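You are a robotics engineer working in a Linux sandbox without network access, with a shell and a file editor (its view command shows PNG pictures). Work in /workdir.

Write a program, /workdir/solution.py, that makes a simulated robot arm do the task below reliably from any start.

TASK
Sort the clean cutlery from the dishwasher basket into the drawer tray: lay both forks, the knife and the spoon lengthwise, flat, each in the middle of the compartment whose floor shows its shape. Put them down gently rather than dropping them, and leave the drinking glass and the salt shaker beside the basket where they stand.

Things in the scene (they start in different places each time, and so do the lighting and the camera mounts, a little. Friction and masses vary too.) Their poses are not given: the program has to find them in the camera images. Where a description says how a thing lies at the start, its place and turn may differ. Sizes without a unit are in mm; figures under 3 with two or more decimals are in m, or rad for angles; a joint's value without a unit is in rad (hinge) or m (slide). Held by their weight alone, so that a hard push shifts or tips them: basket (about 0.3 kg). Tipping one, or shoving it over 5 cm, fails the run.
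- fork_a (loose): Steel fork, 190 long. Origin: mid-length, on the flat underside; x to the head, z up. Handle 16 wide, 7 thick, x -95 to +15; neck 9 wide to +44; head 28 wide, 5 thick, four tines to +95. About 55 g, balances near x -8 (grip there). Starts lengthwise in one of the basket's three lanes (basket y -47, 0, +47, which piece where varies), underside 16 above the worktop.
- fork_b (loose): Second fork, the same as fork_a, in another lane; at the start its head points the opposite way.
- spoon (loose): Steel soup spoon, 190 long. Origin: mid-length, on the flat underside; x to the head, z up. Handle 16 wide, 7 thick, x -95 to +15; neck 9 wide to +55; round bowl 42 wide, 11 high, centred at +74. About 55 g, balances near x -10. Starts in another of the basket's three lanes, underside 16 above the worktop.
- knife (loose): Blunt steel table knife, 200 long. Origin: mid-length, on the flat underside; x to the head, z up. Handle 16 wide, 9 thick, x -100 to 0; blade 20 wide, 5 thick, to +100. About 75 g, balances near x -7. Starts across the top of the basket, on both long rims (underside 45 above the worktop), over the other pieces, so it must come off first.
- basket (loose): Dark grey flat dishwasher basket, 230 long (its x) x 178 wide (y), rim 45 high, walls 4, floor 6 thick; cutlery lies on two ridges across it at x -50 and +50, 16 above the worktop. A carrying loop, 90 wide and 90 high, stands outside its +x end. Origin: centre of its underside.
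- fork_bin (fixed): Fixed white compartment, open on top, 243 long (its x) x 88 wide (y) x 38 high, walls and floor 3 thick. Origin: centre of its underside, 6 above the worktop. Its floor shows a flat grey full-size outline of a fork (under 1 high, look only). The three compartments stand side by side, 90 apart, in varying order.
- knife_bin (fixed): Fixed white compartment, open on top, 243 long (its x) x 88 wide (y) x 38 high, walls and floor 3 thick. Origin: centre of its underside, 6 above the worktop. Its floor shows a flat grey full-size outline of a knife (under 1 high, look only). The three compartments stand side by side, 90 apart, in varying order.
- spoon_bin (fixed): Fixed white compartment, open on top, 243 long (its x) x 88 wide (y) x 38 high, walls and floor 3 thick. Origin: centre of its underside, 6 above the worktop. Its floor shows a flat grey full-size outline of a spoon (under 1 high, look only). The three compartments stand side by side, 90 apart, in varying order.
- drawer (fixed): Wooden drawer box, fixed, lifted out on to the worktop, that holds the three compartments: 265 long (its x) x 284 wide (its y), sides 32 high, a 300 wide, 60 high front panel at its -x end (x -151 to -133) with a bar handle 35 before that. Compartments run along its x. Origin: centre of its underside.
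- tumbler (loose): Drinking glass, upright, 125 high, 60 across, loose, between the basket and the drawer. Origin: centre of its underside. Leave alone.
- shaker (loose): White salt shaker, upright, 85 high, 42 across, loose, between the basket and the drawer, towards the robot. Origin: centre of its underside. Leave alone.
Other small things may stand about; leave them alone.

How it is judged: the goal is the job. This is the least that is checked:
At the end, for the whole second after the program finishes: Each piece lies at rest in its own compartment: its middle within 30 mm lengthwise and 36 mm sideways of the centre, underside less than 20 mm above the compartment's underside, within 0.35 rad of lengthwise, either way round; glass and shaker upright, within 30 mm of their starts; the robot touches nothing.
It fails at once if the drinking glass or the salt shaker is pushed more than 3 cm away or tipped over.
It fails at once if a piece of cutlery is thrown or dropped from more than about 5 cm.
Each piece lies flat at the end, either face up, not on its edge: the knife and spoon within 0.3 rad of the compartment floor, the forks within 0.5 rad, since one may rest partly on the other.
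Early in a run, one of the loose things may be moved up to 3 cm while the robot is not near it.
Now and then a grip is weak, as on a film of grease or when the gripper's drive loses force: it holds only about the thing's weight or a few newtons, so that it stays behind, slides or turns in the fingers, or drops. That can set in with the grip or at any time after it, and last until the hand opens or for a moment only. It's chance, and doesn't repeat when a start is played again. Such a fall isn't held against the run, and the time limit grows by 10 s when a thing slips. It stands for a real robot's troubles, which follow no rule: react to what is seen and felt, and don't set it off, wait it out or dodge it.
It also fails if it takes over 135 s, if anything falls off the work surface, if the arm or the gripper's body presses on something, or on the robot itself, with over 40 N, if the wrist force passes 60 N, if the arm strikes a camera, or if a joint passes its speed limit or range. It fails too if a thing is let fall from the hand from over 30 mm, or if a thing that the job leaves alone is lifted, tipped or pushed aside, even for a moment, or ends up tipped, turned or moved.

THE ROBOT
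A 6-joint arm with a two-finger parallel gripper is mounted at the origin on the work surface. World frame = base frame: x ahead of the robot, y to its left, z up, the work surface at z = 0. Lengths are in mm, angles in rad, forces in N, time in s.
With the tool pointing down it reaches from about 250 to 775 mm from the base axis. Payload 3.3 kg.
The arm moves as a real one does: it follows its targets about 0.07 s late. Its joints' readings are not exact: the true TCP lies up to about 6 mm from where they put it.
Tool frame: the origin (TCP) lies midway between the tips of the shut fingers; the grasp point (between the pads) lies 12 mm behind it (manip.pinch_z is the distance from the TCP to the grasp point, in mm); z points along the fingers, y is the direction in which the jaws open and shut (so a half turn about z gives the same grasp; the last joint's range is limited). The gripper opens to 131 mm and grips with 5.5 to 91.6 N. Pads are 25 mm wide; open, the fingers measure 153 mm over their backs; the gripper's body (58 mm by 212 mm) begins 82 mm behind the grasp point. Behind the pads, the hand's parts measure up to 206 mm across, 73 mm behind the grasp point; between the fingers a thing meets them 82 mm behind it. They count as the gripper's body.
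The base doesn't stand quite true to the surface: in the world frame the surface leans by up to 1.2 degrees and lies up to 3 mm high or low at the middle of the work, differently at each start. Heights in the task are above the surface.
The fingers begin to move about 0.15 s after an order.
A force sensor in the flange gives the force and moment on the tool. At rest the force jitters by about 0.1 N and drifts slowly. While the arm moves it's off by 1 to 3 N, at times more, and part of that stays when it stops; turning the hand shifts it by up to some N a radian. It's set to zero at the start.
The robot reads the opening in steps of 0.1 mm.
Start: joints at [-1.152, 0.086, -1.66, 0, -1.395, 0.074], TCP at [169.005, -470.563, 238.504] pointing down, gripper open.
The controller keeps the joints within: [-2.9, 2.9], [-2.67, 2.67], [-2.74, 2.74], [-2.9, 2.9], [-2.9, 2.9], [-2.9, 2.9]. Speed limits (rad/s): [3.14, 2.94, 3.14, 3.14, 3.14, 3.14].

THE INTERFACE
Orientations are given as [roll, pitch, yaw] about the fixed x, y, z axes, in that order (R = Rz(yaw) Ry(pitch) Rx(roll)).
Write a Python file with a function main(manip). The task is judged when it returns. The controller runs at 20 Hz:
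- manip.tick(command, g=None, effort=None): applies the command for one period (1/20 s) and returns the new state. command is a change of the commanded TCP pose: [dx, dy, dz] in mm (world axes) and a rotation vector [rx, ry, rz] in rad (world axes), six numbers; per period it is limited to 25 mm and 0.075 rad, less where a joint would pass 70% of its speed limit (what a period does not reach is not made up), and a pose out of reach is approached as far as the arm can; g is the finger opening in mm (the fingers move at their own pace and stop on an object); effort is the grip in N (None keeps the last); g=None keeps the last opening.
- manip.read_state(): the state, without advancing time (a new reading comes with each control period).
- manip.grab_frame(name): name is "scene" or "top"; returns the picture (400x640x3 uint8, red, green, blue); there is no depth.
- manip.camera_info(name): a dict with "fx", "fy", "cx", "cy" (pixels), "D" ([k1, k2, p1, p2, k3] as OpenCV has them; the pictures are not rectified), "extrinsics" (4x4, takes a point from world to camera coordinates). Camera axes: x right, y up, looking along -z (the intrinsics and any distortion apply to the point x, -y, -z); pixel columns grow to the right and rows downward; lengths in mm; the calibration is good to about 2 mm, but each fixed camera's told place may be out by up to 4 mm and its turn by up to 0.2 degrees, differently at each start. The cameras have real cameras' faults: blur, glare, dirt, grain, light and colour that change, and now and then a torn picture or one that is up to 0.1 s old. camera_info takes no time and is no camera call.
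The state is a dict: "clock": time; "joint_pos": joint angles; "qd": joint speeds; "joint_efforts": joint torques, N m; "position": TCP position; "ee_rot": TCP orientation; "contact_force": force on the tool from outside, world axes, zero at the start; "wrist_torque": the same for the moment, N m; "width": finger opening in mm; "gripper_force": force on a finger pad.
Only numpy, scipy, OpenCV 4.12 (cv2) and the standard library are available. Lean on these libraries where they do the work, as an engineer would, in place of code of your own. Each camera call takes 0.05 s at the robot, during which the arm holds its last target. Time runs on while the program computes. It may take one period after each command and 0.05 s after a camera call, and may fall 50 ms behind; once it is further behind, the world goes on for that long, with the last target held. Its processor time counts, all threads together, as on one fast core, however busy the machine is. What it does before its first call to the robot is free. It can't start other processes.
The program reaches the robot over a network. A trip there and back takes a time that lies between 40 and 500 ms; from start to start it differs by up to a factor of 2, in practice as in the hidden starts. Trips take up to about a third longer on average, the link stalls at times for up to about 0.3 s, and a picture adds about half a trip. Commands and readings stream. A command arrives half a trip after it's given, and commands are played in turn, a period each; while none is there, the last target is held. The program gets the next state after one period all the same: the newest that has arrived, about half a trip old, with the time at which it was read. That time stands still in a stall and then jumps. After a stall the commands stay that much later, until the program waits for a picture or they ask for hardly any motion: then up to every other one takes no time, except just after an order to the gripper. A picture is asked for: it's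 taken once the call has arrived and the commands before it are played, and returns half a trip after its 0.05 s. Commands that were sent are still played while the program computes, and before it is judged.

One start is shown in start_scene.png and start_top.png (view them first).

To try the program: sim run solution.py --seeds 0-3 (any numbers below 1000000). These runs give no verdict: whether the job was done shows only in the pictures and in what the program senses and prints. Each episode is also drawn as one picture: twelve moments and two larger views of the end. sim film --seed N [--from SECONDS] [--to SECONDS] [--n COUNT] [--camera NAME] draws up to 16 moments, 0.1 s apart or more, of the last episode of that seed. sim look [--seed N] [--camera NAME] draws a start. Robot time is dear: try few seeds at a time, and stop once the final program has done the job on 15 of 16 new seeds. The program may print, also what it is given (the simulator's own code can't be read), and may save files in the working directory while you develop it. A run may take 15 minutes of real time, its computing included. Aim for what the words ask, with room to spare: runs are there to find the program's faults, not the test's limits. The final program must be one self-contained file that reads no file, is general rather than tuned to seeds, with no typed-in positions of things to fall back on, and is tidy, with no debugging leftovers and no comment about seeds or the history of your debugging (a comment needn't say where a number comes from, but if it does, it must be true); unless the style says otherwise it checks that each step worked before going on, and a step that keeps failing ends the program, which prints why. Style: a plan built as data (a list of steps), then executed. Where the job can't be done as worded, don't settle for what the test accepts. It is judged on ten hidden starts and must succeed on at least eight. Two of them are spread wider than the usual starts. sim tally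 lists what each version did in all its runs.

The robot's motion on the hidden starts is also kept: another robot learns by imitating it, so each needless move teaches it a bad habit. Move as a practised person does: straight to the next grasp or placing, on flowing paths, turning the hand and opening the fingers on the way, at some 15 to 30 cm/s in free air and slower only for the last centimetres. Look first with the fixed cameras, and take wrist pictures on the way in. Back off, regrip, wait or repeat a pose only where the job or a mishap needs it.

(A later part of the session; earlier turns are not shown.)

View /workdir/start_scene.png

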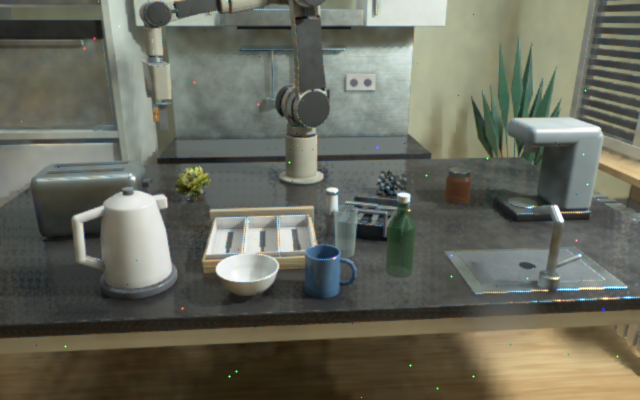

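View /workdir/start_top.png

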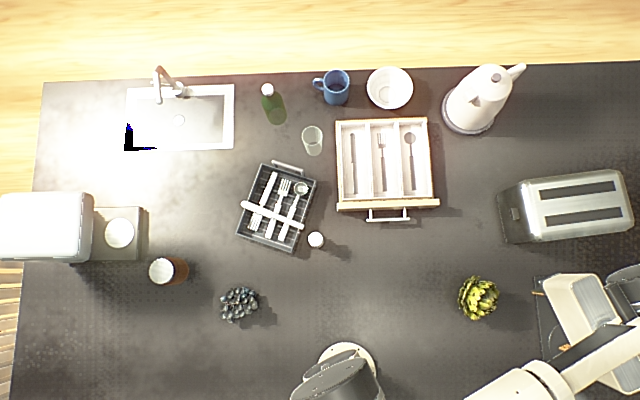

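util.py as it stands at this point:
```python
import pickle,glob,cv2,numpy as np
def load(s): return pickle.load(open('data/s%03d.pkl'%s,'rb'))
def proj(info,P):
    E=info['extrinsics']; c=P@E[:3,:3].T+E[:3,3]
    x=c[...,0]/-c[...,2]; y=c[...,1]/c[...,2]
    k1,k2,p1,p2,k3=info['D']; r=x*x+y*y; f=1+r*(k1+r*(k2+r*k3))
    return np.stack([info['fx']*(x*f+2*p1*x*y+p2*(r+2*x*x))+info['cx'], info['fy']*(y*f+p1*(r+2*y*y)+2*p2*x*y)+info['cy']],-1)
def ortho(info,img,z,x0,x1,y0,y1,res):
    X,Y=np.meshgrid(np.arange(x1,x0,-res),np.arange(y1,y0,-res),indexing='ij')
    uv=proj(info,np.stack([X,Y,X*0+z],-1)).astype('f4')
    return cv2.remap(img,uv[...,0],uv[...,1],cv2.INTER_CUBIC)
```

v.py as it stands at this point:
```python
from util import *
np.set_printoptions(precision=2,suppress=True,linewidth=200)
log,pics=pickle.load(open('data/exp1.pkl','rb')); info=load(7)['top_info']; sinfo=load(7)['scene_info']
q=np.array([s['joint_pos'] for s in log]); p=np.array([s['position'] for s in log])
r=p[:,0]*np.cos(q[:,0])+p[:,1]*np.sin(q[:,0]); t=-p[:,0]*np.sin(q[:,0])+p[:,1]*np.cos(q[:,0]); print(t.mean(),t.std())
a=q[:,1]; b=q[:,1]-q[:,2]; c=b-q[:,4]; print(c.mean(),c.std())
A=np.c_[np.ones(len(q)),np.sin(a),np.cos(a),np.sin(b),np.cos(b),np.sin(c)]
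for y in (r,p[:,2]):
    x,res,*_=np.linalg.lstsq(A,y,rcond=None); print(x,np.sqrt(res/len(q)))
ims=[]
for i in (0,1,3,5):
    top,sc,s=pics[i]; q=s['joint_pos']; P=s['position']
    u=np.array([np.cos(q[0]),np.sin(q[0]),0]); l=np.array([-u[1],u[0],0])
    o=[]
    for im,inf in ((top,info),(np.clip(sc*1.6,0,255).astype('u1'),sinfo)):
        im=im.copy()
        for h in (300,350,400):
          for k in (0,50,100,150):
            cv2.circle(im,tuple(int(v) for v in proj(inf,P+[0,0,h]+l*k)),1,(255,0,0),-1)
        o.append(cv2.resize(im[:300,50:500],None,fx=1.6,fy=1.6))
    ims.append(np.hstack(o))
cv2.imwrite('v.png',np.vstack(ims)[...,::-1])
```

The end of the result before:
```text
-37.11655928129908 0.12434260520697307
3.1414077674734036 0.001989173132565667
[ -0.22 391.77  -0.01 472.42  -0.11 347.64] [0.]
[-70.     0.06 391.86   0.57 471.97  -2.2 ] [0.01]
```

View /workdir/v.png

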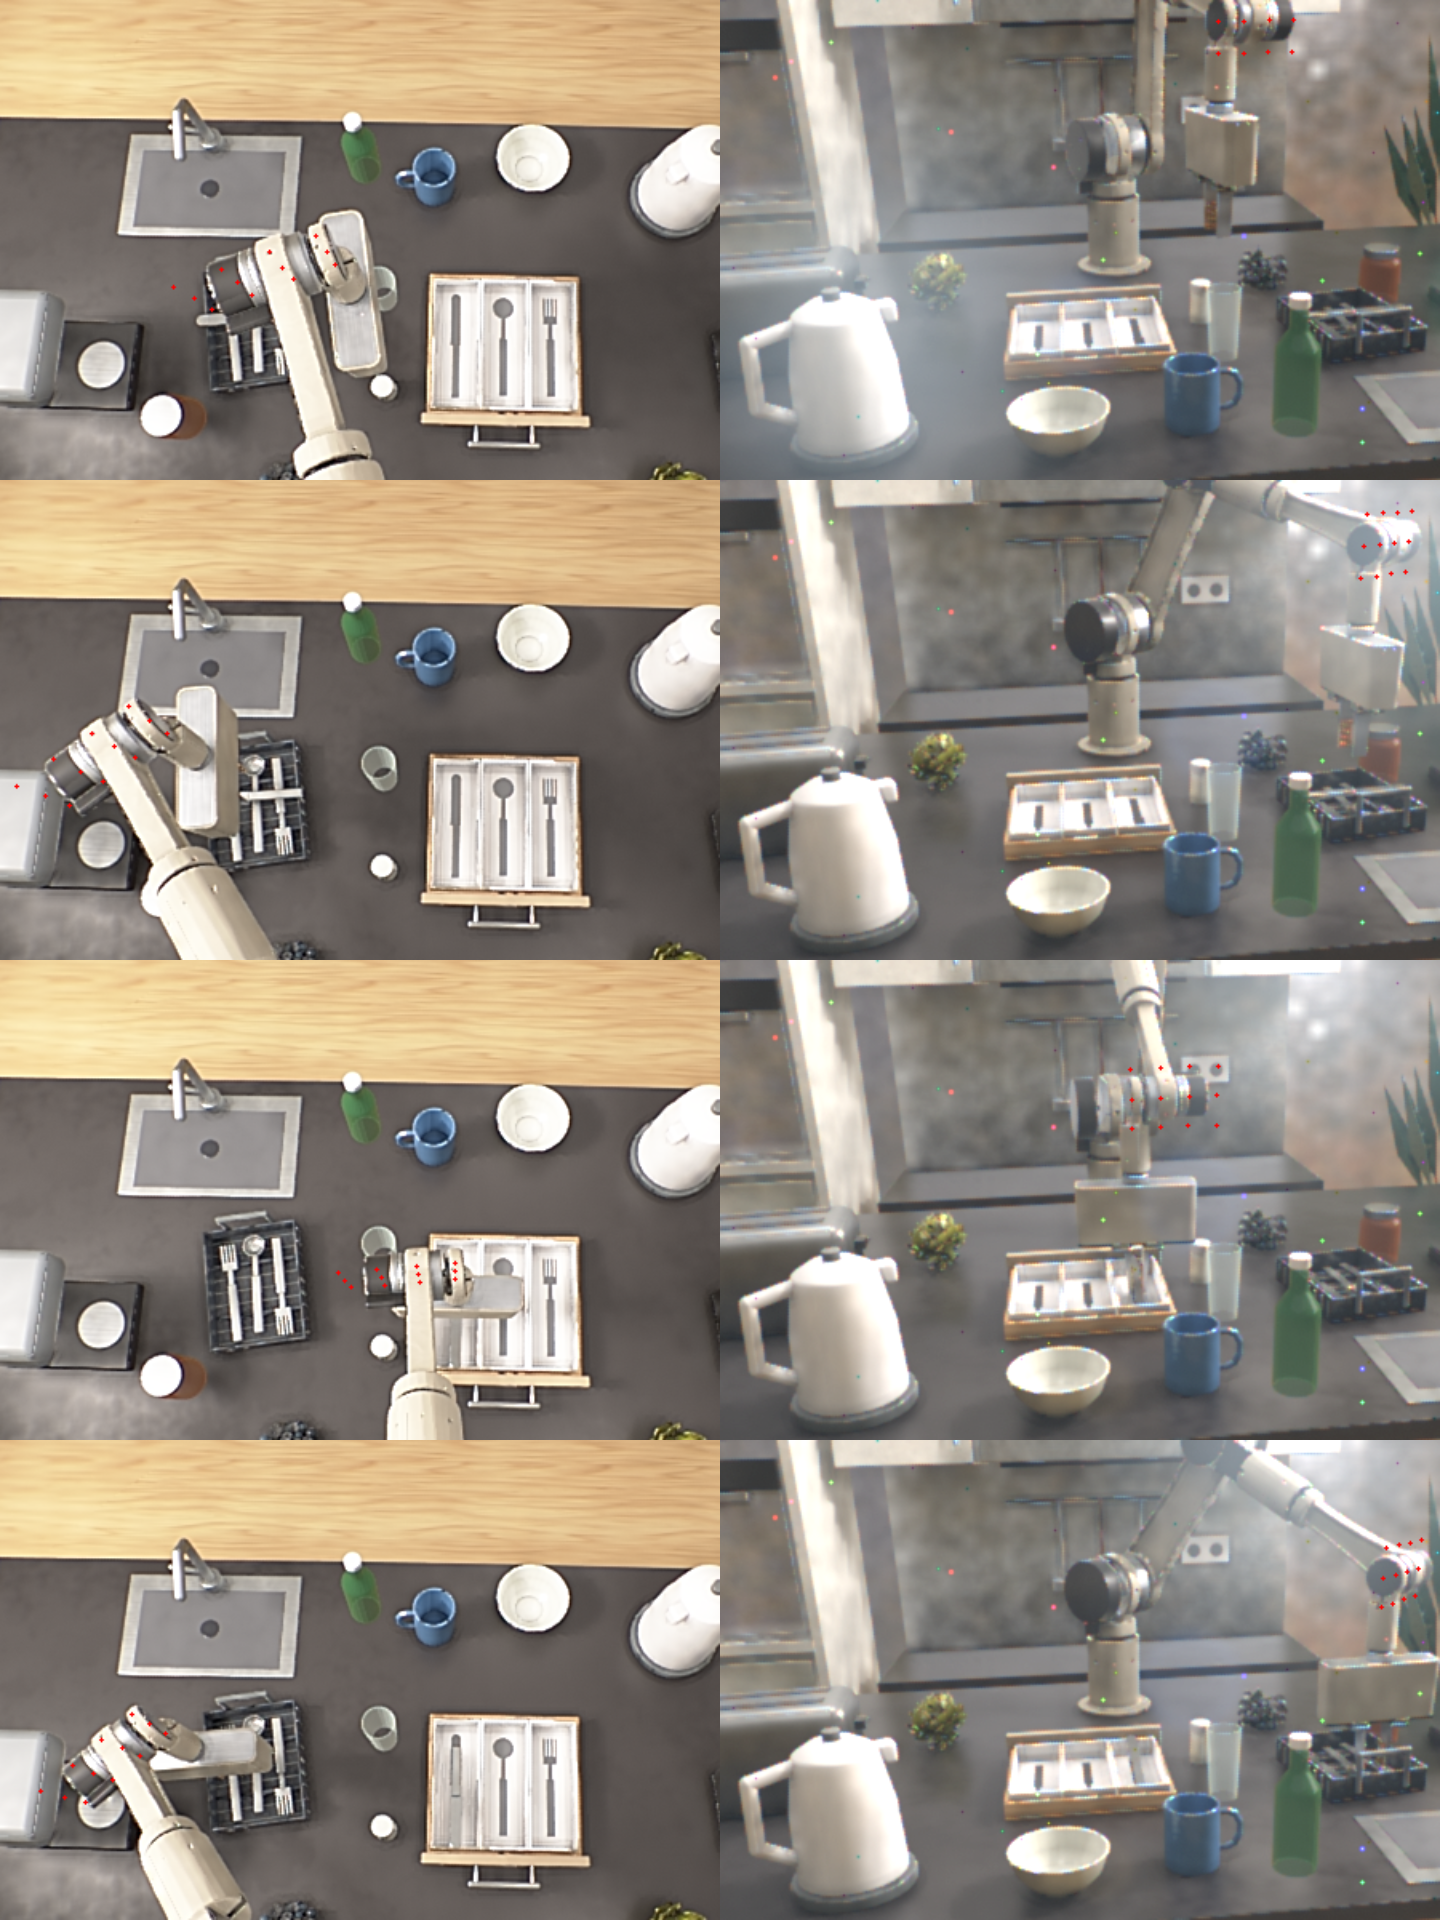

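```bash
cd /workdir; cat > part1.py <<'E'
"""Sort the cutlery from the dishwasher basket into the drawer tray.

Things are found by fitting models of them to the top camera's pictures. Pictures are taken
while the fingers shut or open; the hand seen in them ties the camera to the arm, and light
touches on the floors give the height of the worktop. Lengths are in mm, angles in rad.

Poses of things are (x, y, yaw) as the camera sees them, with heights above the worktop.
"""
import itertools
from collections import deque, namedtuple
from dataclasses import dataclass

import cv2
import numpy as np
from scipy.optimize import minimize
from scipy.spatial.transform import Rotation, Slerp

cv2.setNumThreads(1)

# ---------------------------------------------------------------- dimensions

Kind = namedtuple("Kind", "half thick balance handle_end")
KINDS = {"knife": Kind(100, 9, -7, 0), "fork": Kind(95, 7, -8, 15), "spoon": Kind(95, 7, -10, 15)}
HANDLE_WIDTH = 16
LANES = (-47, 0, 47)
BASKET_HALF, BASKET_FLOOR, RIDGE_TOP, BASKET_RIM = (115, 89), 6, 16, 45
LOOP_X, LOOP_TOP = 122, 90
DRAWER_HALF, BIN_SLOTS, BIN_INNER, BIN_FLOOR, BIN_RIM = (132.5, 142), (-90, 0, 90), (118.5, 41), 9, 44
GLASS_RADIUS, GLASS_TOP = 30, 125
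SHAKER_RADIUS, SHAKER_TOP = 21, 85

PAD_HALF, FINGER_THICK = 12.5, 11
BODY_HALF, BODY_FROM, BODY_TO = (29, 106), 93.5, 202      # distances behind the TCP
CARRIAGE_FROM, CARRIAGE_THICK = 84.5, 38
SHOULDER_Z, UPPER_ARM, FOREARM, WRIST_TO_TCP = 278, 392, 472, 348
WORK_CENTRE, WORK_HALF = (500, 80), (330, 540)            # the part of the worktop searched


class StepFailed(Exception):
    """A step did not do what it should."""


# ---------------------------------------------------------------- geometry

def wrap(angle):
    return (angle + np.pi) % (2 * np.pi) - np.pi


def to_world(pose, points):
    """Points given in a thing's frame, in the world; heights are kept."""
    c, s = np.cos(pose[2]), np.sin(pose[2])
    out = np.array(points, float)
    out[..., :2] = out[..., :2] @ [[c, s], [-s, c]] + pose[:2]
    return out


def to_local(pose, points):
    c, s = np.cos(pose[2]), np.sin(pose[2])
    out = np.array(points, float)
    out[..., :2] = (out[..., :2] - pose[:2]) @ [[c, -s], [s, c]]
    return out


def within(pose, half, points, margin=0):
    """Which points lie over the rectangle of the given half sizes."""
    return (np.abs(to_local(pose, points)[..., :2]) < np.add(half, margin)).all(-1)


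def lattice(xs, ys, zs):
    return np.stack(np.meshgrid(xs, ys, zs, indexing="ij"), -1).reshape(-1, 3).astype(float)


def span(low, high, step):
    return np.linspace(low, high, int(round((high - low) / step)) + 1)


def silhouette(kind, x, y, grow=0):
    """How fully a piece covers the points (x, y) of its own frame, from 0 to 1."""
    def bar(x0, x1, width):
        return (x > x0 - grow) & (x < x1 + grow) & (np.abs(y) < width / 2 + grow)

    def disc(x0, radius):
        return np.hypot(x - x0, y) < radius + grow

    if kind == "knife":
        return 1.0 * (bar(-100, 0.5, 16) | bar(0, 90, 20) | disc(90, 10))
    if kind == "spoon":
        return 1.0 * (bar(-95, 15, 16) | bar(14, 55, 9) | disc(74, 21))
    return np.maximum(bar(-95, 15, 16) | bar(14, 45, 9) | bar(44, 58, 28), 0.65 * bar(57, 95, 28))


# ---------------------------------------------------------------- pictures

class Pattern:
    """How a flat thing looks from above: as a template, and as points with a brightness each."""

    def __init__(self, paint, half, cell, band=None):
        x, y = np.meshgrid(*(span(-h, h, 1) for h in half), indexing="ij")
        fine = cv2.GaussianBlur(paint(x, y).astype(np.float32), (0, 0), 1.8)
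        self.cell = cell
        self.reach = np.hypot(*half)
        self.template = np.ascontiguousarray(fine[::cell, ::cell])
        self.origin = np.array(half) / cell
        keep = (np.ones_like(x) if band is None else band(x, y))[::2, ::2] > 0
        self.points = np.stack([x, y, 0 * x], -1)[::2, ::2][keep]
        self.values = fine[::2, ::2][keep]


def piece_pattern(kind):
    return Pattern(lambda x, y: silhouette(kind, x, y), (111, 27), 3,
                   lambda x, y: silhouette(kind, x, y, 8))


def paint_drawer(x, y):
    box = (np.abs(x) < DRAWER_HALF[0]) & (np.abs(y) < DRAWER_HALF[1])
    panel = (x > -151) & (x < -132) & (np.abs(y) < 150)
    return 1.0 * (box | panel)


def paint_full_basket(x, y):
    inside = (np.abs(x) < BASKET_HALF[0]) & (np.abs(y) < BASKET_HALF[1])
    lanes = sum(np.abs(y - lane) < 9 for lane in LANES) * np.clip((110 - np.abs(x)) / 30, 0, 1)
    return np.where(inside, lanes, 0.3)


PIECE_PATTERNS = {kind: piece_pattern(kind) for kind in KINDS}
DRAWER_PATTERN = Pattern(paint_drawer, (174, 174), 6)
BASKET_PATTERN = Pattern(paint_full_basket, (132, 108), 4)


def basket_edges():
    """Points on the basket's rim and loop, and the steps from them to the darker sides."""
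    hx, hy = BASKET_HALF[0] - 2, BASKET_HALF[1] - 2
    along = lattice(span(-hx, hx, 4), [-hy, hy], [BASKET_RIM])
    across = np.vstack([lattice([-hx, hx], span(-hy, hy, 4), [BASKET_RIM]),
                        lattice([LOOP_X], span(-42, 42, 2), [LOOP_TOP])])
    steps = np.vstack([np.tile([0, 5, 0], (len(along), 1)), np.tile([6, 0, 0], (len(across), 1))])
    return np.vstack([along, across]), steps


def body_outline():
    """Points around the gripper body's rounded section, and the outward normals there."""
    hx, hy = BODY_HALF
    sides = lattice([-hx, hx], span(13 - hy, hy - 13, 3), [0])
    ends = lattice(span(13 - hx, hx - 13, 1), [-hy, hy], [0])
    return np.vstack([sides, ends]), np.vstack([np.sign(sides) * [1, 0, 0], np.sign(ends) * [0, 1, 0]])


BASKET_EDGES = basket_edges()
BODY_OUTLINE = body_outline()


class Camera:
    def __init__(self, info):
        extrinsics = np.asarray(info["extrinsics"], float)
        self.rot, self.shift = extrinsics[:3, :3], extrinsics[:3, 3]
        self.position = -self.rot.T @ self.shift
        self.focal = np.array([info["fx"], info["fy"]])
        self.centre = np.array([info["cx"], info["cy"]])
        self.distortion = np.asarray(info["D"], float)

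    def project(self, points):
        p = points @ self.rot.T + self.shift
        x, y = -p[..., 0] / p[..., 2], p[..., 1] / p[..., 2]
        k1, k2, p1, p2, k3 = self.distortion
        r = np.minimum(x * x + y * y, 1.2)
        radial = 1 + r * (k1 + r * (k2 + r * k3))
        u = x * radial + 2 * p1 * x * y + p2 * (r + 2 * x * x)
        v = y * radial + p1 * (r + 2 * y * y) + 2 * p2 * x * y
        return (np.stack([u, v], -1) * self.focal + self.centre).astype(np.float32)

    def along_ray(self, xy, z_from, z_to):
        """Where a point seen at height z_from would be if it were at height z_to."""
        eye = self.position
        return eye[:2] + (xy - eye[:2]) * (eye[2] - z_to) / (eye[2] - z_from)

    def mask(self, solids):
        """The pixels covered by convex solids, each given by points that span it."""
        out = np.zeros((400, 640), np.uint8)
        for solid in solids:
            cv2.fillConvexPoly(out, cv2.convexHull(self.project(solid).round().astype(np.int32)), 1)
        return cv2.dilate(out, np.ones((3, 3), np.uint8))


def arm_solids(state):
    """The arm and the hand at a reading, as two lists of convex solids."""
    q, tcp = state["joint_pos"], state["position"]
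    tool = Rotation.from_euler("xyz", state["ee_rot"]).as_matrix()
    out = np.array([np.cos(q[0]), np.sin(q[0]), 0])
    left, up = np.array([-out[1], out[0], 0]), np.array([0, 0, 1.0])
    shoulder = SHOULDER_Z * up
    elbow = shoulder + UPPER_ARM * (np.sin(q[1]) * out + np.cos(q[1]) * up)
    wrist = tcp - WRIST_TO_TCP * tool[:, 2]
    ball = lattice(*[(-1, 0, 1)] * 3)
    ball /= np.maximum(np.linalg.norm(ball, axis=1, keepdims=True), 1)

    def link(a, ra, b, rb):
        return np.vstack([a + ra * ball, b + rb * ball])

    def block(hx, hy, z0, z1):
        return lattice([-hx, hx], [-hy, hy], [-z0, -z1]) @ tool.T + tcp

    arm = [link(shoulder, 110, elbow, 100), link(elbow, 75, wrist + 50 * left, 42),
           link(wrist, 46, wrist + 100 * left, 52), link(wrist, 36, tcp - 215 * tool[:, 2], 34)]
    jaw = state["width"] / 2
    hand = [block(BODY_HALF[0] + 5, BODY_HALF[1] + 5, BODY_FROM, BODY_TO),
            block(PAD_HALF + 6, jaw + FINGER_THICK + 6, 0, BODY_FROM),
            block(PAD_HALF + 6, jaw + CARRIAGE_THICK + 6, CARRIAGE_FROM, BODY_FROM)]
    return arm, hand


class View:
    """One picture from above, and the parts of it that the robot hides."""

    def __init__(self, camera, picture, state):
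        self.camera, self.state = camera, state
        self.rgb = picture.astype(np.float32)
        self.grey = cv2.GaussianBlur(self.rgb.mean(2), (0, 0), 0.6)
        arm, hand = arm_solids(state)
        self.behind_arm = camera.mask(arm)
        self.hidden = self.behind_arm | camera.mask(hand)

    def sample(self, layer, points):
        uv = self.camera.project(points)
        values = cv2.remap(layer, uv if uv.ndim == 3 else uv[None], None, cv2.INTER_LINEAR,
                           borderMode=cv2.BORDER_REPLICATE)
        return values if uv.ndim == 3 else values[0]

    def sees(self, points):
        return self.sample(self.hidden, points) == 0

    def plan(self, layer, centre, half, z, cell):
        """A layer redrawn to scale on the plane at height z, with each cell's place."""
        n = np.ceil(np.asarray(half) / cell).astype(int)
        xs, ys = (centre[i] + cell * np.arange(-n[i], n[i] + 1) for i in (0, 1))
        places = lattice(xs, ys, [z]).reshape(len(xs), len(ys), 3)
        return self.sample(layer, places), places

    def relief(self, layer, blank=None):
        """A layer less its local mean, and zero wherever it is hidden or blanked."""
        seen = 1.0 - (self.hidden if blank is None else self.hidden | blank).astype(np.float32)
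        mean = cv2.blur(layer * seen, (21, 21)) / np.maximum(cv2.blur(seen, (21, 21)), 1e-3)
        return (layer - mean) * seen

    def sweep(self, layer, pattern, z, centre, half, yaws, count=1):
        """The best few rough poses of a pattern whose middle is within half of the centre."""
        cell = pattern.cell
        image, places = self.plan(layer, centre, np.add(half, pattern.reach), z, cell)
        middle = (np.array(image.shape) - 1) / 2
        found = []
        for yaw in yaws:
            c, s = np.cos(yaw), np.sin(yaw)
            n = np.ceil(np.abs([[c, s], [s, c]]) @ half / cell).astype(int)
            turn = np.array([[c, s], [-s, c]])              # acts on (column, row)
            shift = middle[::-1] - turn @ (n + pattern.origin)[::-1]
            size = 2 * n + pattern.template.shape
            turned = cv2.warpAffine(image, np.c_[turn, shift], (int(size[1]), int(size[0])),
                                    flags=cv2.INTER_LINEAR | cv2.WARP_INVERSE_MAP)
            scores = cv2.matchTemplate(turned + 1e-2 * (np.arange(size[1], dtype=np.float32) % 2),
                                       pattern.template, cv2.TM_CCOEFF_NORMED)
            for _ in range(count):
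                _, best, _, (col, row) = cv2.minMaxLoc(scores)
                xy = to_world([*centre[:2], yaw], (np.array([row, col]) - n) * cell)
                found.append((best, np.array([*xy, yaw])))
                cv2.circle(scores, (col, row), 8, -1, -1)
        picked = []
        for best, pose in sorted(found, key=lambda f: -f[0]):
            if all(np.hypot(*(pose - p)[:2]) > 20 or abs(wrap(pose[2] - p[2])) > 0.3 for p in picked):
                picked.append(pose)
            if len(picked) == count:
                break
        return picked

    def fit(self, layer, points, values, pose, blank=None):
        """Refine a pose; returns it, the correlation, and the share of the points in sight."""
        hidden = self.hidden if blank is None else self.hidden | blank
        seen = self.sample(hidden, to_world(pose, points)) == 0
        if seen.mean() < 0.15:
            return pose, 0.0, seen.mean()
        points, values = points[seen], values[seen] - values[seen].mean()
        values = values / np.linalg.norm(values)

        def correlation(p):
            got = self.sample(layer, to_world(p, points))
            return float(values @ got) / (got.std() * np.sqrt(len(got)) + 1e-3)

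        return (*climb(correlation, pose), seen.mean())

    def fit_piece(self, layer, kind, pose, z, blank=None):
        pattern = PIECE_PATTERNS[kind]
        return self.fit(layer, pattern.points + [0, 0, z], pattern.values, pose, blank)


def climb(score, start, steps=(2.5, 2.5, 0.025)):
    """The nearest maximum of a score, and its value."""
    steps = np.array(steps)
    simplex = np.vstack([np.zeros(len(steps)), np.eye(len(steps))])
    best = minimize(lambda u: -score(start + u * steps), simplex[0], method="Nelder-Mead",
                    options=dict(initial_simplex=simplex, xatol=0.06, fatol=np.inf, maxfev=120))
    return start + best.x * steps, -best.fun


# ---------------------------------------------------------------- finding things

@dataclass(eq=False)
class Piece:
    kind: str
    pose: np.ndarray
    z: float                    # underside at mid-length
    slope: float = 0.0          # rise towards the head
    state: str = "waiting"      # waiting, held, lost or placed

    @property
    def top(self):
        return self.z + KINDS[self.kind].thick - 1

    def frame(self):
        return Rotation.from_euler("ZY", [self.pose[2], -self.slope])

    def solids(self):
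        """Its handle and its head as convex solids, a little oversize."""
        half = KINDS[self.kind].half + 2
        neck, head = {"knife": (0, 12), "fork": (42, 16), "spoon": (51, 23)}[self.kind]
        return [to_world(self.pose, lattice(xs, [-w, w], [self.top]))
                for xs, w in (([-half, neck], 10), ([neck, half], head))]

    def cloud(self):
        points = lattice(span(-100, 100, 4), span(-19.5, 19.5, 3), [0])
        points = points[silhouette(self.kind, points[:, 0], points[:, 1]) > 0]
        points[:, 2] = self.top + 1 + points[:, 0] * np.tan(self.slope)
        return to_world(self.pose, points)


def find_drawer(view):
    """The drawer's pose, and for each kind the sideways place of its compartment."""
    pose, = view.sweep(view.grey, DRAWER_PATTERN, 38, WORK_CENTRE, np.subtract(WORK_HALF, 130),
                       span(-0.9, 0.9, 0.06))
    pose, score, _ = view.fit(view.grey, DRAWER_PATTERN.points[::7] + [0, 0, 38],
                              DRAWER_PATTERN.values[::7], pose)
    if score < 0.6:
        raise StepFailed("the drawer is not in sight")
    dark = -view.relief(view.grey)
    fits = {}
    for slot, kind in itertools.product(BIN_SLOTS, KINDS):
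        middle = to_world(pose, [0, slot])
        fits[slot, kind] = max((view.fit_piece(dark, kind, np.array([*middle, pose[2] + turn]), BIN_FLOOR)
                                for turn in (0, np.pi)), key=lambda f: f[1])
    ranked = sorted(((sum(fits[pair][1] for pair in zip(BIN_SLOTS, order)), order)
                     for order in itertools.permutations(KINDS)), reverse=True)
    (best, order), (second, _) = ranked[:2]
    if best < 1.2 or best - second < 0.06:
        raise StepFailed("the outlines in the compartments cannot be told apart")
    points, values = [], []
    for slot, kind in zip(BIN_SLOTS, order):
        turn = 0 if np.cos(fits[slot, kind][0][2] - pose[2]) > 0 else np.pi
        points.append(to_world([0, slot, turn], PIECE_PATTERNS[kind].points + [0, 0, BIN_FLOOR]))
        values.append(PIECE_PATTERNS[kind].values)
    pose, _, _ = view.fit(dark, np.vstack(points), np.concatenate(values), pose)
    return pose, dict(zip(order, BIN_SLOTS))


def fit_basket(view, pose, pieces, reach):
    """The basket's pose by its rim and loop, within reach of a guess, and how clearly they show."""
    blank = view.hidden | view.camera.mask([s for p in pieces for s in p.solids()])
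    clear = 1.0 - blank.astype(np.float32)
    points, steps = BASKET_EDGES
    triples = np.stack([points, points - steps, points + steps])

    def brightness(poses):
        world = np.hstack([to_world(p, triples) for p in poses])
        on, one, other = view.sample(view.grey, world)
        ridge = np.tanh((on - (one + other) / 2) / 25) * view.sample(clear, world).min(0)
        return ridge.reshape(len(poses), -1).mean(1)

    shifts = span(-reach, reach, 4)
    for axis in (0, 1, 0):
        guesses = [np.array([*to_world(pose, np.eye(2)[axis] * d), pose[2]]) for d in shifts]
        pose = guesses[int(np.argmax(brightness(guesses)))]
    return climb(lambda p: brightness([p])[0], pose)


def find_cutlery(view):
    """The basket's pose and the four pieces as they lie at the start, the knife first."""
    bright = view.relief(view.grey)
    basket, = view.sweep(bright, BASKET_PATTERN, 22, WORK_CENTRE, np.subtract(WORK_HALF, 100),
                         span(-1.54, 1.54, 0.07))
    across = basket[2] + np.pi / 2 + span(-0.4, 0.4, 0.05)
    z = BASKET_RIM + 7
    starts = [view.sweep(bright, PIECE_PATTERNS["knife"], z, basket, (90, 90), across + turn)[0]
              for turn in (0, np.pi)]
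    pose, score, _ = max((view.fit_piece(bright, "knife", p, z) for p in starts), key=lambda f: f[1])
    if score < 0.45:
        raise StepFailed("the knife is not in sight")
    knife = Piece("knife", pose, BASKET_RIM)

    blank = view.camera.mask(knife.solids())
    bright = view.relief(view.grey, blank)
    z = RIDGE_TOP + 6
    fits = {}
    for lane, kind in itertools.product(LANES, ("fork", "spoon")):
        middle = to_world(basket, [0, lane])
        tries = []
        for turn in (0, np.pi):
            guesses = [np.array([*to_world([*middle, basket[2]], [d, 0]), basket[2] + turn])
                       for d in (-16, 0, 16)]
            start = max((view.sweep(bright, PIECE_PATTERNS[kind], z, g, (9, 9),
                                    g[2] + span(-0.08, 0.08, 0.04))[0] for g in guesses),
                        key=lambda p: piece_match(view, bright, kind, p, z))
            tries.append(view.fit_piece(bright, kind, start, z, blank))
        fits[lane, kind] = max(tries, key=lambda f: f[1])
    spoon_lane = max(LANES, key=lambda lane: fits[lane, "spoon"][1] - fits[lane, "fork"][1])
    pieces = [knife]
    for lane in sorted(LANES, key=lambda lane: lane != spoon_lane):
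        kind = "spoon" if lane == spoon_lane else "fork"
        pose, score, _ = fits[lane, kind]
        if score < 0.45:
            raise StepFailed(f"a {kind} is not in sight")
        pieces.append(Piece(kind, pose, RIDGE_TOP))
    basket, _ = max((fit_basket(view, basket + [0, 0, turn], pieces, 20) for turn in (0, np.pi)),
                    key=lambda f: f[1])
    return basket, pieces


def piece_match(view, layer, kind, pose, z):
    pattern = PIECE_PATTERNS[kind]
    got = view.sample(layer, to_world(pose, pattern.points + [0, 0, z]))
    return float(got @ (pattern.values - pattern.values.mean()))


def find_round(view, thing, centre, half, allowed):
    """Place and score of the glass, by its bright rim, or the shaker, by its white top."""
    cell = 2
    z = GLASS_TOP if thing == "glass" else SHAKER_TOP
    n = 20
    image, places = view.plan(view.grey, centre, np.add(half, n * cell), z, cell)
    seen = view.sample(view.hidden, places) == 0
    rows, cols = np.subtract(image.shape, 2 * n)

    def ring(source, radius, angle):
        i, j = (n + int(round(radius * f(angle) / cell)) for f in (np.cos, np.sin))
        return source[i:i + rows, j:j + cols]

    score = np.zeros((rows, cols), np.float32)
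    angles = np.arange(32) * np.pi / 16
    for a in angles:
        if thing == "glass":
            rim = ring(image, GLASS_RADIUS - 1.5, a)
            step = np.minimum(rim - ring(image, GLASS_RADIUS + 4, a),
                              rim - ring(image, GLASS_RADIUS - 7, a) + 4) / 14
        else:
            inner = np.minimum(ring(image, SHAKER_RADIUS - 5, a), ring(image, 6, a))
            step = (inner - ring(image, SHAKER_RADIUS + 3, a)) / 70
        score += np.tanh(step) * ring(seen, GLASS_RADIUS, a) / len(angles)
    places = places[n:-n, n:-n]
    score[~allowed(places)] = -1
    best = np.unravel_index(np.argmax(score), score.shape)
    return places[best][:2], float(score[best])


def find_hand(view, tcp):
    """How far the hand is seen from where the arm puts it (x, y), or None if that is unclear."""
    tool = Rotation.from_euler("xyz", view.state["ee_rot"]).as_matrix()
    outline, normals = (p @ tool.T for p in BODY_OUTLINE)
    top, bottom = (outline + tcp - back * tool[:, 2] for back in (BODY_TO, BODY_FROM + 4))
    facing = ((view.camera.position - bottom) * normals).sum(1) > 0
    points, normals = np.vstack([top, bottom[facing]]), np.vstack([normals, normals[facing]])
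    seen = view.sample(view.behind_arm, points) == 0
    pairs = np.stack([points - 2.2 * normals, points + 2.2 * normals])[:, seen]
    on_end = np.abs(normals[seen] @ tool[:, 1]) > 0.5
    if min(on_end.sum(), (~on_end).sum()) < 25:
        return None

    def contrast(shifts):
        inner, outer = (view.sample(view.grey, side + shifts[:, None]) for side in pairs)
        return np.tanh((inner - outer) / 70)

    grid = lattice(span(-15, 15, 1.5), span(-15, 15, 1.5), [0])
    start = grid[np.argmax(contrast(grid).mean(1)), :2]
    shift, _ = climb(lambda s: contrast(np.array([[*s, 0]])).mean(), start, (1, 1))
    edges = contrast(np.array([[*shift, 0]]))[0]
    if min(edges[on_end].mean(), edges[~on_end].mean()) < 0.25 or np.abs(shift).max() > 14:
        return None
    return shift
E
cat > t1.py <<'E'
import time,sys
from util import *
from part1 import *
np.set_printoptions(precision=2,suppress=True,linewidth=200)
st=load(0)['state']; ims=[]
for s in range(26):
    d=load(s); cam=Camera(d['top_info']); t=time.process_time()
    v=View(cam,np.mean(d['top'][:2],0),st)
    try:
        dr,sl=find_drawer(v); t1=time.process_time()
        b,ps=find_cutlery(v); t2=time.process_time()
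    except StepFailed as e: print(s,e); continue
    mid=(dr[:2]+b[:2])/2
    ok=lambda P:~within(b,BASKET_HALF,P,15)&~within(dr,DRAWER_HALF,P,15)
    half=(260,abs(dr[1]-b[1])/2+40)
    g,gs=find_round(v,'glass',mid,half,ok); sh,ss=find_round(v,'shaker',mid-[70,0],(230,half[1]),ok); t3=time.process_time()
    g2,gs2=find_round(v,'glass',mid,half,lambda P:ok(P)&(np.linalg.norm(P[...,:2]-g,axis=-1)>30)); s2,ss2=find_round(v,'shaker',mid-[70,0],(230,half[1]),lambda P:ok(P)&(np.linalg.norm(P[...,:2]-sh,axis=-1)>30))
    print(s,'%.2f %.2f %.2f'%(t1-t,t2-t1,t3-t2),dr,b,'glass',to_local(b,g).round(),to_local(dr,g).round(),'%.2f %.2f sh %.2f %.2f'%(gs,gs2,ss,ss2), *[np.r_[to_local(b,p.pose[:2]).round(),wrap(p.pose[2]-b[2])] for p in ps])
    k=2; im=cv2.resize(d['top'][0],None,fx=k,fy=k,interpolation=cv2.INTER_CUBIC)
    def poly(P,c): cv2.polylines(im,[(((cam.project(np.array(P,float))+.5)*k-.5)*8).astype('i4')],True,c,1,cv2.LINE_AA,3)
    rect=lambda hx,hy,z:np.array([[hx,hy,z],[hx,-hy,z],[-hx,-hy,z],[-hx,hy,z]])
    poly(to_world(b,rect(115,89,45)),(255,255,0)); poly(to_world(b,[[122,-45,90],[122,45,90]]),(255,0,0)); poly(to_world(dr,rect(132.5,142,32)),(0,0,255))
    col=dict(knife=(255,0,0),fork=(0,200,0),spoon=(0,100,255))
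    for p in ps:
        poly(to_world(p.pose,[[-95,0,p.top],[95,0,p.top],[85,6,p.top],[95,0,p.top]]),col[p.kind])
    for kk,y in sl.items(): poly(to_world(dr,[[-95,y,9],[95,y,9]]),col[kk])
    a=np.linspace(0,6.28,24)
    poly(np.c_[g[0]+33*np.cos(a),g[1]+33*np.sin(a),a*0+125],(255,0,255)); poly(np.c_[sh[0]+23*np.cos(a),sh[1]+23*np.sin(a),a*0+85],(255,0,0))
    ims.append(im[200:600,300:940])
ims+=[ims[0]*0]*(27-len(ims))
for k in range(3): cv2.imwrite('v%d.png'%k,np.vstack([np.hstack(ims[9*k+3*i:9*k+3*i+3]) for i in range(3)])[...,::-1])
log,pics=pickle.load(open('data/exp1.pkl','rb')); cam=Camera(load(7)['top_info'])
for top,_,s in pics:
    print(s['position'],find_hand(View(cam,top,s),s['position']))
E
OMP_NUM_THREADS=1 python3 t1.py
```

View /workdir/v1.png

```text
0 0.26 0.28 0.04 [446.91 -92.57   0.03] [483.94 379.93  -0.11] glass [ 136. -224.] [153. 230.] 0.68 0.20 sh 0.91 0.25 [ 6.   -1.    1.49] [  9.   -47.    -0.06] [2.   1.   0.02] [ 8.   46.    3.11]
1 0.18 0.27 0.04 [ 650.09 -117.48    0.06] [473.15 345.1    0.52] glass [ -50. -231.] [-90. 243.] 0.91 0.14 sh 0.94 0.39 [-35.    -0.     1.55] [-2.   49.    0.01] [ -4.   -46.    -0.01] [ 1.   -1.   -3.14]
2 0.18 0.26 0.03 [ 594.82 -109.54   -0.04] [436.48 260.68  -0.13] glass [ 157. -149.] [-29. 202.] 0.70 0.24 sh 0.97 0.31 [21.   -0.    1.55] [-2.   48.   -0.04] [  3.   -46.    -3.13] [-5.    2.   -0.07]
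3 0.20 0.26 0.03 [ 611.49 -106.18    0.1 ] [513.85 284.9   -0.07] glass [  66. -169.] [-21. 221.] 0.80 0.16 sh 0.98 0.30 [17.    1.    1.48] [ 7.   -2.   -0.01] [ -8.   -47.    -3.09] [ 0.   47.   -0.04]
4 0.20 0.28 0.03 [ 552.3 -126.1    0. ] [505.81 181.7   -0.08] glass [-105. -229.] [-169.   88.] 0.21 0.19 sh 0.99 0.21 [50.   -2.    1.63] [-0.   47.   -0.01] [  3.   -47.    -0.04] [7.   0.   3.13]
5 0.20 0.27 0.03 [516.33 -60.06   0.05] [490.59 272.56   0.15] glass [ 153. -139.] [157. 211.] 0.93 0.22 sh 0.95 0.25 [-2.    1.    1.59] [ -8.   -47.    -0.03] [-9.    2.   -0.05] [-1.  49.  -3.1]
6 0.19 0.28 0.03 [634.73 -89.87   0.07] [475.15 259.45   0.36] glass [  42. -177.] [-44. 202.] 0.61 0.19 sh 0.97 0.51 [-34.     3.     1.61] [-6.   48.    0.04] [  9.   -47.    -3.11] [ 5.   -1.   -0.03]
7 0.19 0.27 0.04 [477.1  -80.78   0.01] [501.67 393.69   0.17] glass [  20. -252.] [ 88. 228.] 0.82 0.18 sh 0.97 0.38 [14.    2.    1.52] [ 8.    0.   -0.02] [ -4.   -47.    -3.13] [-5.   47.    0.04]
8 0.18 0.29 0.05 [ 577.58 -136.81   -0.11] [479.34 399.89   0.36] glass [ -96. -304.] [-105.  208.] 0.75 0.21 sh 0.98 0.47 [12.    1.    1.66] [-4.   48.   -0.02] [  9.   -47.     3.13] [-6.    0.   -0.02]
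9 0.21 0.37 0.04 [ 598.2  -141.15    0.09] [542.99 167.75  -0.34] glass [ -60. -143.] [-141.  209.] 0.92 0.25 sh 0.95 0.28 [24.   -3.    1.54] [-8.    0.   -0.04] [  5.   -47.     0.03] [-9.   47.   -3.11]
10 0.24 0.27 0.03 [ 495.07 -117.6    -0.04] [583.88 192.97  -0.42] glass [ 193. -137.] [206. 116.] 0.67 0.16 sh 0.97 0.40 [-42.     2.     1.66] [ 4.   48.   -0.01] [  1.   -48.    -3.08] [-0.    1.    0.04]
11 0.17 0.27 0.03 [ 443.76 -185.4     0.03] [585.43 209.64  -0.69] glass [  44. -158.] [ 81. 244.] 0.67 0.18 sh 0.70 0.23 [38.   -2.    1.52] [ -4. -46.   0.] [10.    0.   -3.11] [ 4.   46.   -0.04]
12 0.21 0.32 0.05 [ 492.61 -129.8    -0.11] [476.3  407.5    0.29] glass [ -50. -338.] [ 11. 201.] 0.88 0.70 sh 0.97 0.40 [51.   -2.    1.62] [-4.   46.    0.01] [ -3.   -48.    -0.04] [8.   1.   3.14]
13 0.35 0.29 0.03 [ 604.17 -167.11    0.12] [523.35 193.89  -0.36] glass [226. -65.] [134. 206.] 0.73 0.18 sh 0.97 0.28 [37.   -0.    1.64] [9.   2.   0.03] [ -9.   -46.    -0.06] [-9.   47.    3.13]
14 0.19 0.28 0.03 [540.37 -47.95  -0.1 ] [494.25 248.63   0.04] glass [ 224. -101.] [159. 222.] 0.86 0.20 sh 0.97 0.26 [56.   -1.    1.67] [ 5.   48.   -0.04] [  3.   -46.    -3.14] [1.   1.   0.02]
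15 0.22 0.27 0.03 [ 577.89 -121.89    0.07] [508.   214.05  -0.14] glass [184. -55.] [123. 248.] 0.86 0.17 sh 0.97 0.27 [3.   3.   1.67] [  1.   -48.     0.04] [-1.    2.   -0.01] [ 1.   49.   -3.09]
16 0.20 0.28 0.03 [511.16 -98.7   -0.08] [448.16 194.3    0.07] glass [175. -95.] [100. 220.] 0.87 0.19 sh 0.98 0.28 [-41.    -1.     1.67] [-7.   47.    0.03] [  2.   -48.     0.04] [-9.    1.   -3.08]
17 0.19 0.28 0.04 [ 481.13 -136.42    0.1 ] [592.38 275.31  -0.3 ] glass [  67. -161.] [152. 223.] 0.69 0.19 sh 0.98 0.44 [14.   -5.    1.52] [ -2.   -48.     0.01] [ 5.   -2.    3.09] [-7.   49.    0.01]
18 0.20 0.28 0.03 [613.21 -93.04   0.1 ] [454.55 236.88  -0.07] glass [227. -39.] [ 92. 267.] 0.91 0.18 sh 0.94 0.24 [19.  -0.   1.5] [  8.   -47.     0.02] [-0.   -2.    3.09] [ 7. 47.  0.]
19 0.21 0.28 0.03 [470.01  -7.26   0.08] [446.88 350.84   0.3 ] glass [ 113. -321.] [186.  71.] 0.68 0.24 sh 0.97 0.25 [-7.    1.    1.49] [-1. 48. -0.] [ -4. -46.   0.] [-3.    2.   -3.12]
20 0.22 0.31 0.04 [ 576.55 -161.23    0.05] [444.09 271.36  -0.2 ] glass [ 171. -114.] [ 27. 285.] 0.78 0.16 sh 0.98 0.31 [-59.    -1.     1.57] [-2.   46.   -0.02] [ -1.  -48.   -3.1] [ 6.   -1.    0.05]
21 0.20 0.29 0.04 [ 554.63 -192.61   -0.05] [537.85 324.57   0.08] glass [  68. -198.] [ 50. 327.] 0.86 0.16 sh 0.97 0.48 [-39.     3.     1.58] [10.    1.    0.01] [  2.   -46.    -3.12] [ 8.   46.   -0.05]
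22 0.19 0.29 0.04 [ 521.72 -214.27   -0.02] [607.45 213.35  -0.07] glass [  18. -163.] [ 88. 265.] 0.58 0.20 sh 0.89 0.46 [-15.     3.     1.53] [  3.   -46.    -0.05] [-7.    0.    0.04] [ 2.  47.  -3.1]
23 0.21 0.29 0.03 [500.4  -24.06   0.11] [466.73 340.19  -0.06] glass [ 273. -343.] [218. -18.] 0.59 0.16 sh 0.97 0.31 [22.   1.   1.5] [  6.   -46.    -0.01] [5.   0.   3.13] [-7.   47.   -0.03]
24 0.20 0.31 0.04 [ 607.91 -103.35   -0.1 ] [475.34 352.29  -0.15] glass [ 102. -211.] [-88. 224.] 0.82 0.20 sh 0.98 0.50 [-20.    -1.     1.61] [ 8.    2.   -0.01] [  3.   -47.    -0.05] [ 9.   47.   -3.13]
25 0.33 0.49 0.06 [ 636.71 -139.53    0.01] [454.84 334.02   0.28] glass [  11. -216.] [-110.  270.] 0.85 0.17 sh 0.98 0.49 [34.   -3.    1.56] [-1.   48.    0.06] [ -9.   -48.    -3.13] [-7.   -1.    0.03]
[480.23 149.84 200.38] [3.42 1.71]
[513.04 384.03 129.97] [1.53 3.66]
[513.02 383.58  42.11] [ 2.11 -0.26]
[459.55   9.78  15.32] None
[489.86 437.96 160.25] [0.3  3.23]
[490.22 437.68  11.15] [0.83 6.65]
[480.44 -80.4  160.47] [ 0.61 -0.85]
```

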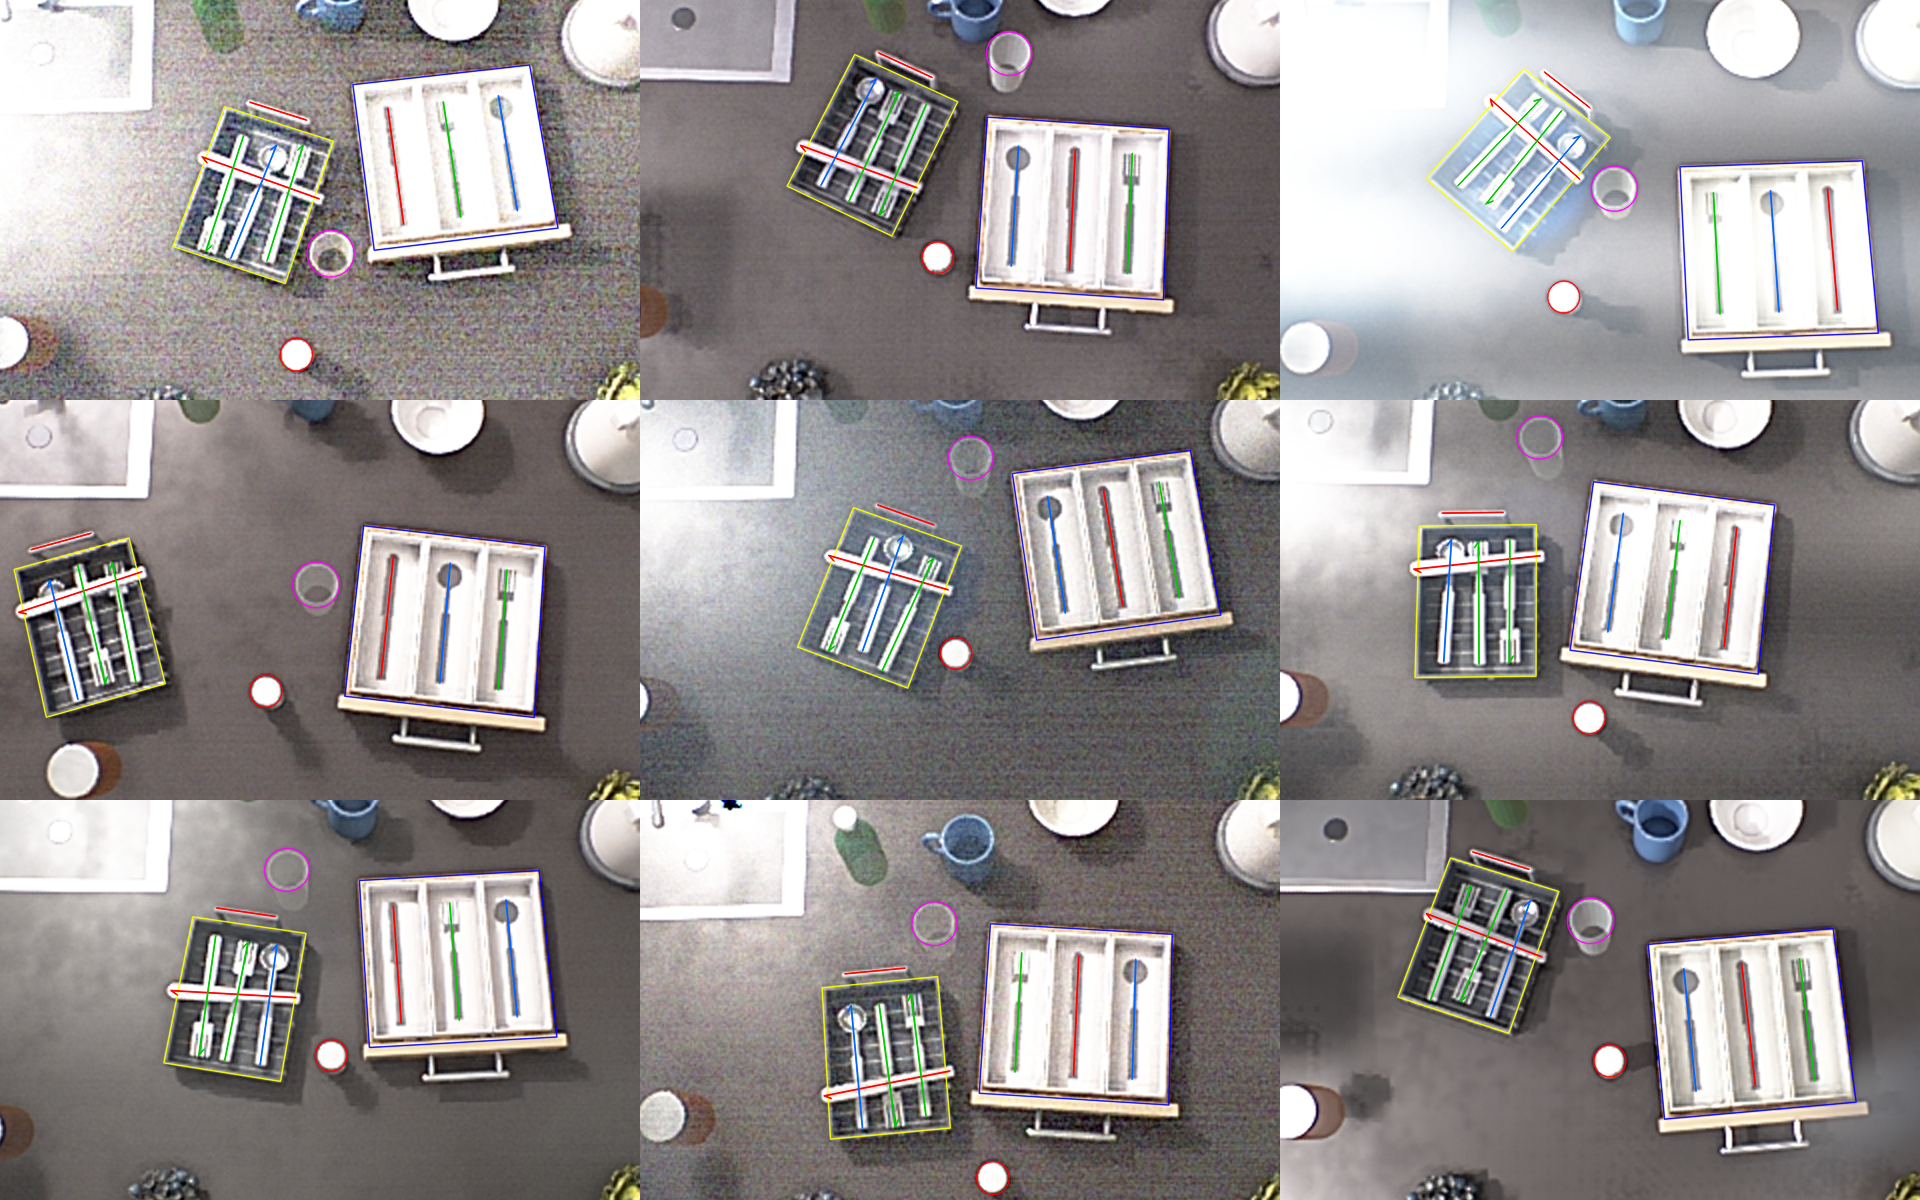

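```bash
cd /workdir; cat > t2.py <<'E'
from util import *
from part1 import *
np.set_printoptions(precision=1,suppress=True,linewidth=200)
import matplotlib
E
cat > t2.py <<'E'
from util import *
from part1 import *
np.set_printoptions(precision=1,suppress=True,linewidth=200)
log,pics=pickle.load(open('data/exp1.pkl','rb')); cam=Camera(load(7)['top_info'])
ims=[]
for top,_,s in pics:
    v=View(cam,top,s); M=Rotation.from_euler("xyz", s["ee_rot"]).as_matrix()
    P=lattice(np.arange(-70,70,.5),np.arange(-140,140,.5),[-202]).reshape(280,560,3)@M.T+s['position']
    im=cv2.remap(top,cam.project(P),None,cv2.INTER_CUBIC); h=v.sample(v.behind_arm,P); im[h>0]//=2
    cv2.rectangle(im,(280-212,140-58),(280+212,140+58),(255,0,0),1); ims.append(im)
ims+=[ims[0]*0]*2
cv2.imwrite('v.png',np.vstack([np.hstack(ims[3*i:3*i+3]) for i in range(3)])[...,::-1])
E
python3 t2.py
```

View /workdir/v.png

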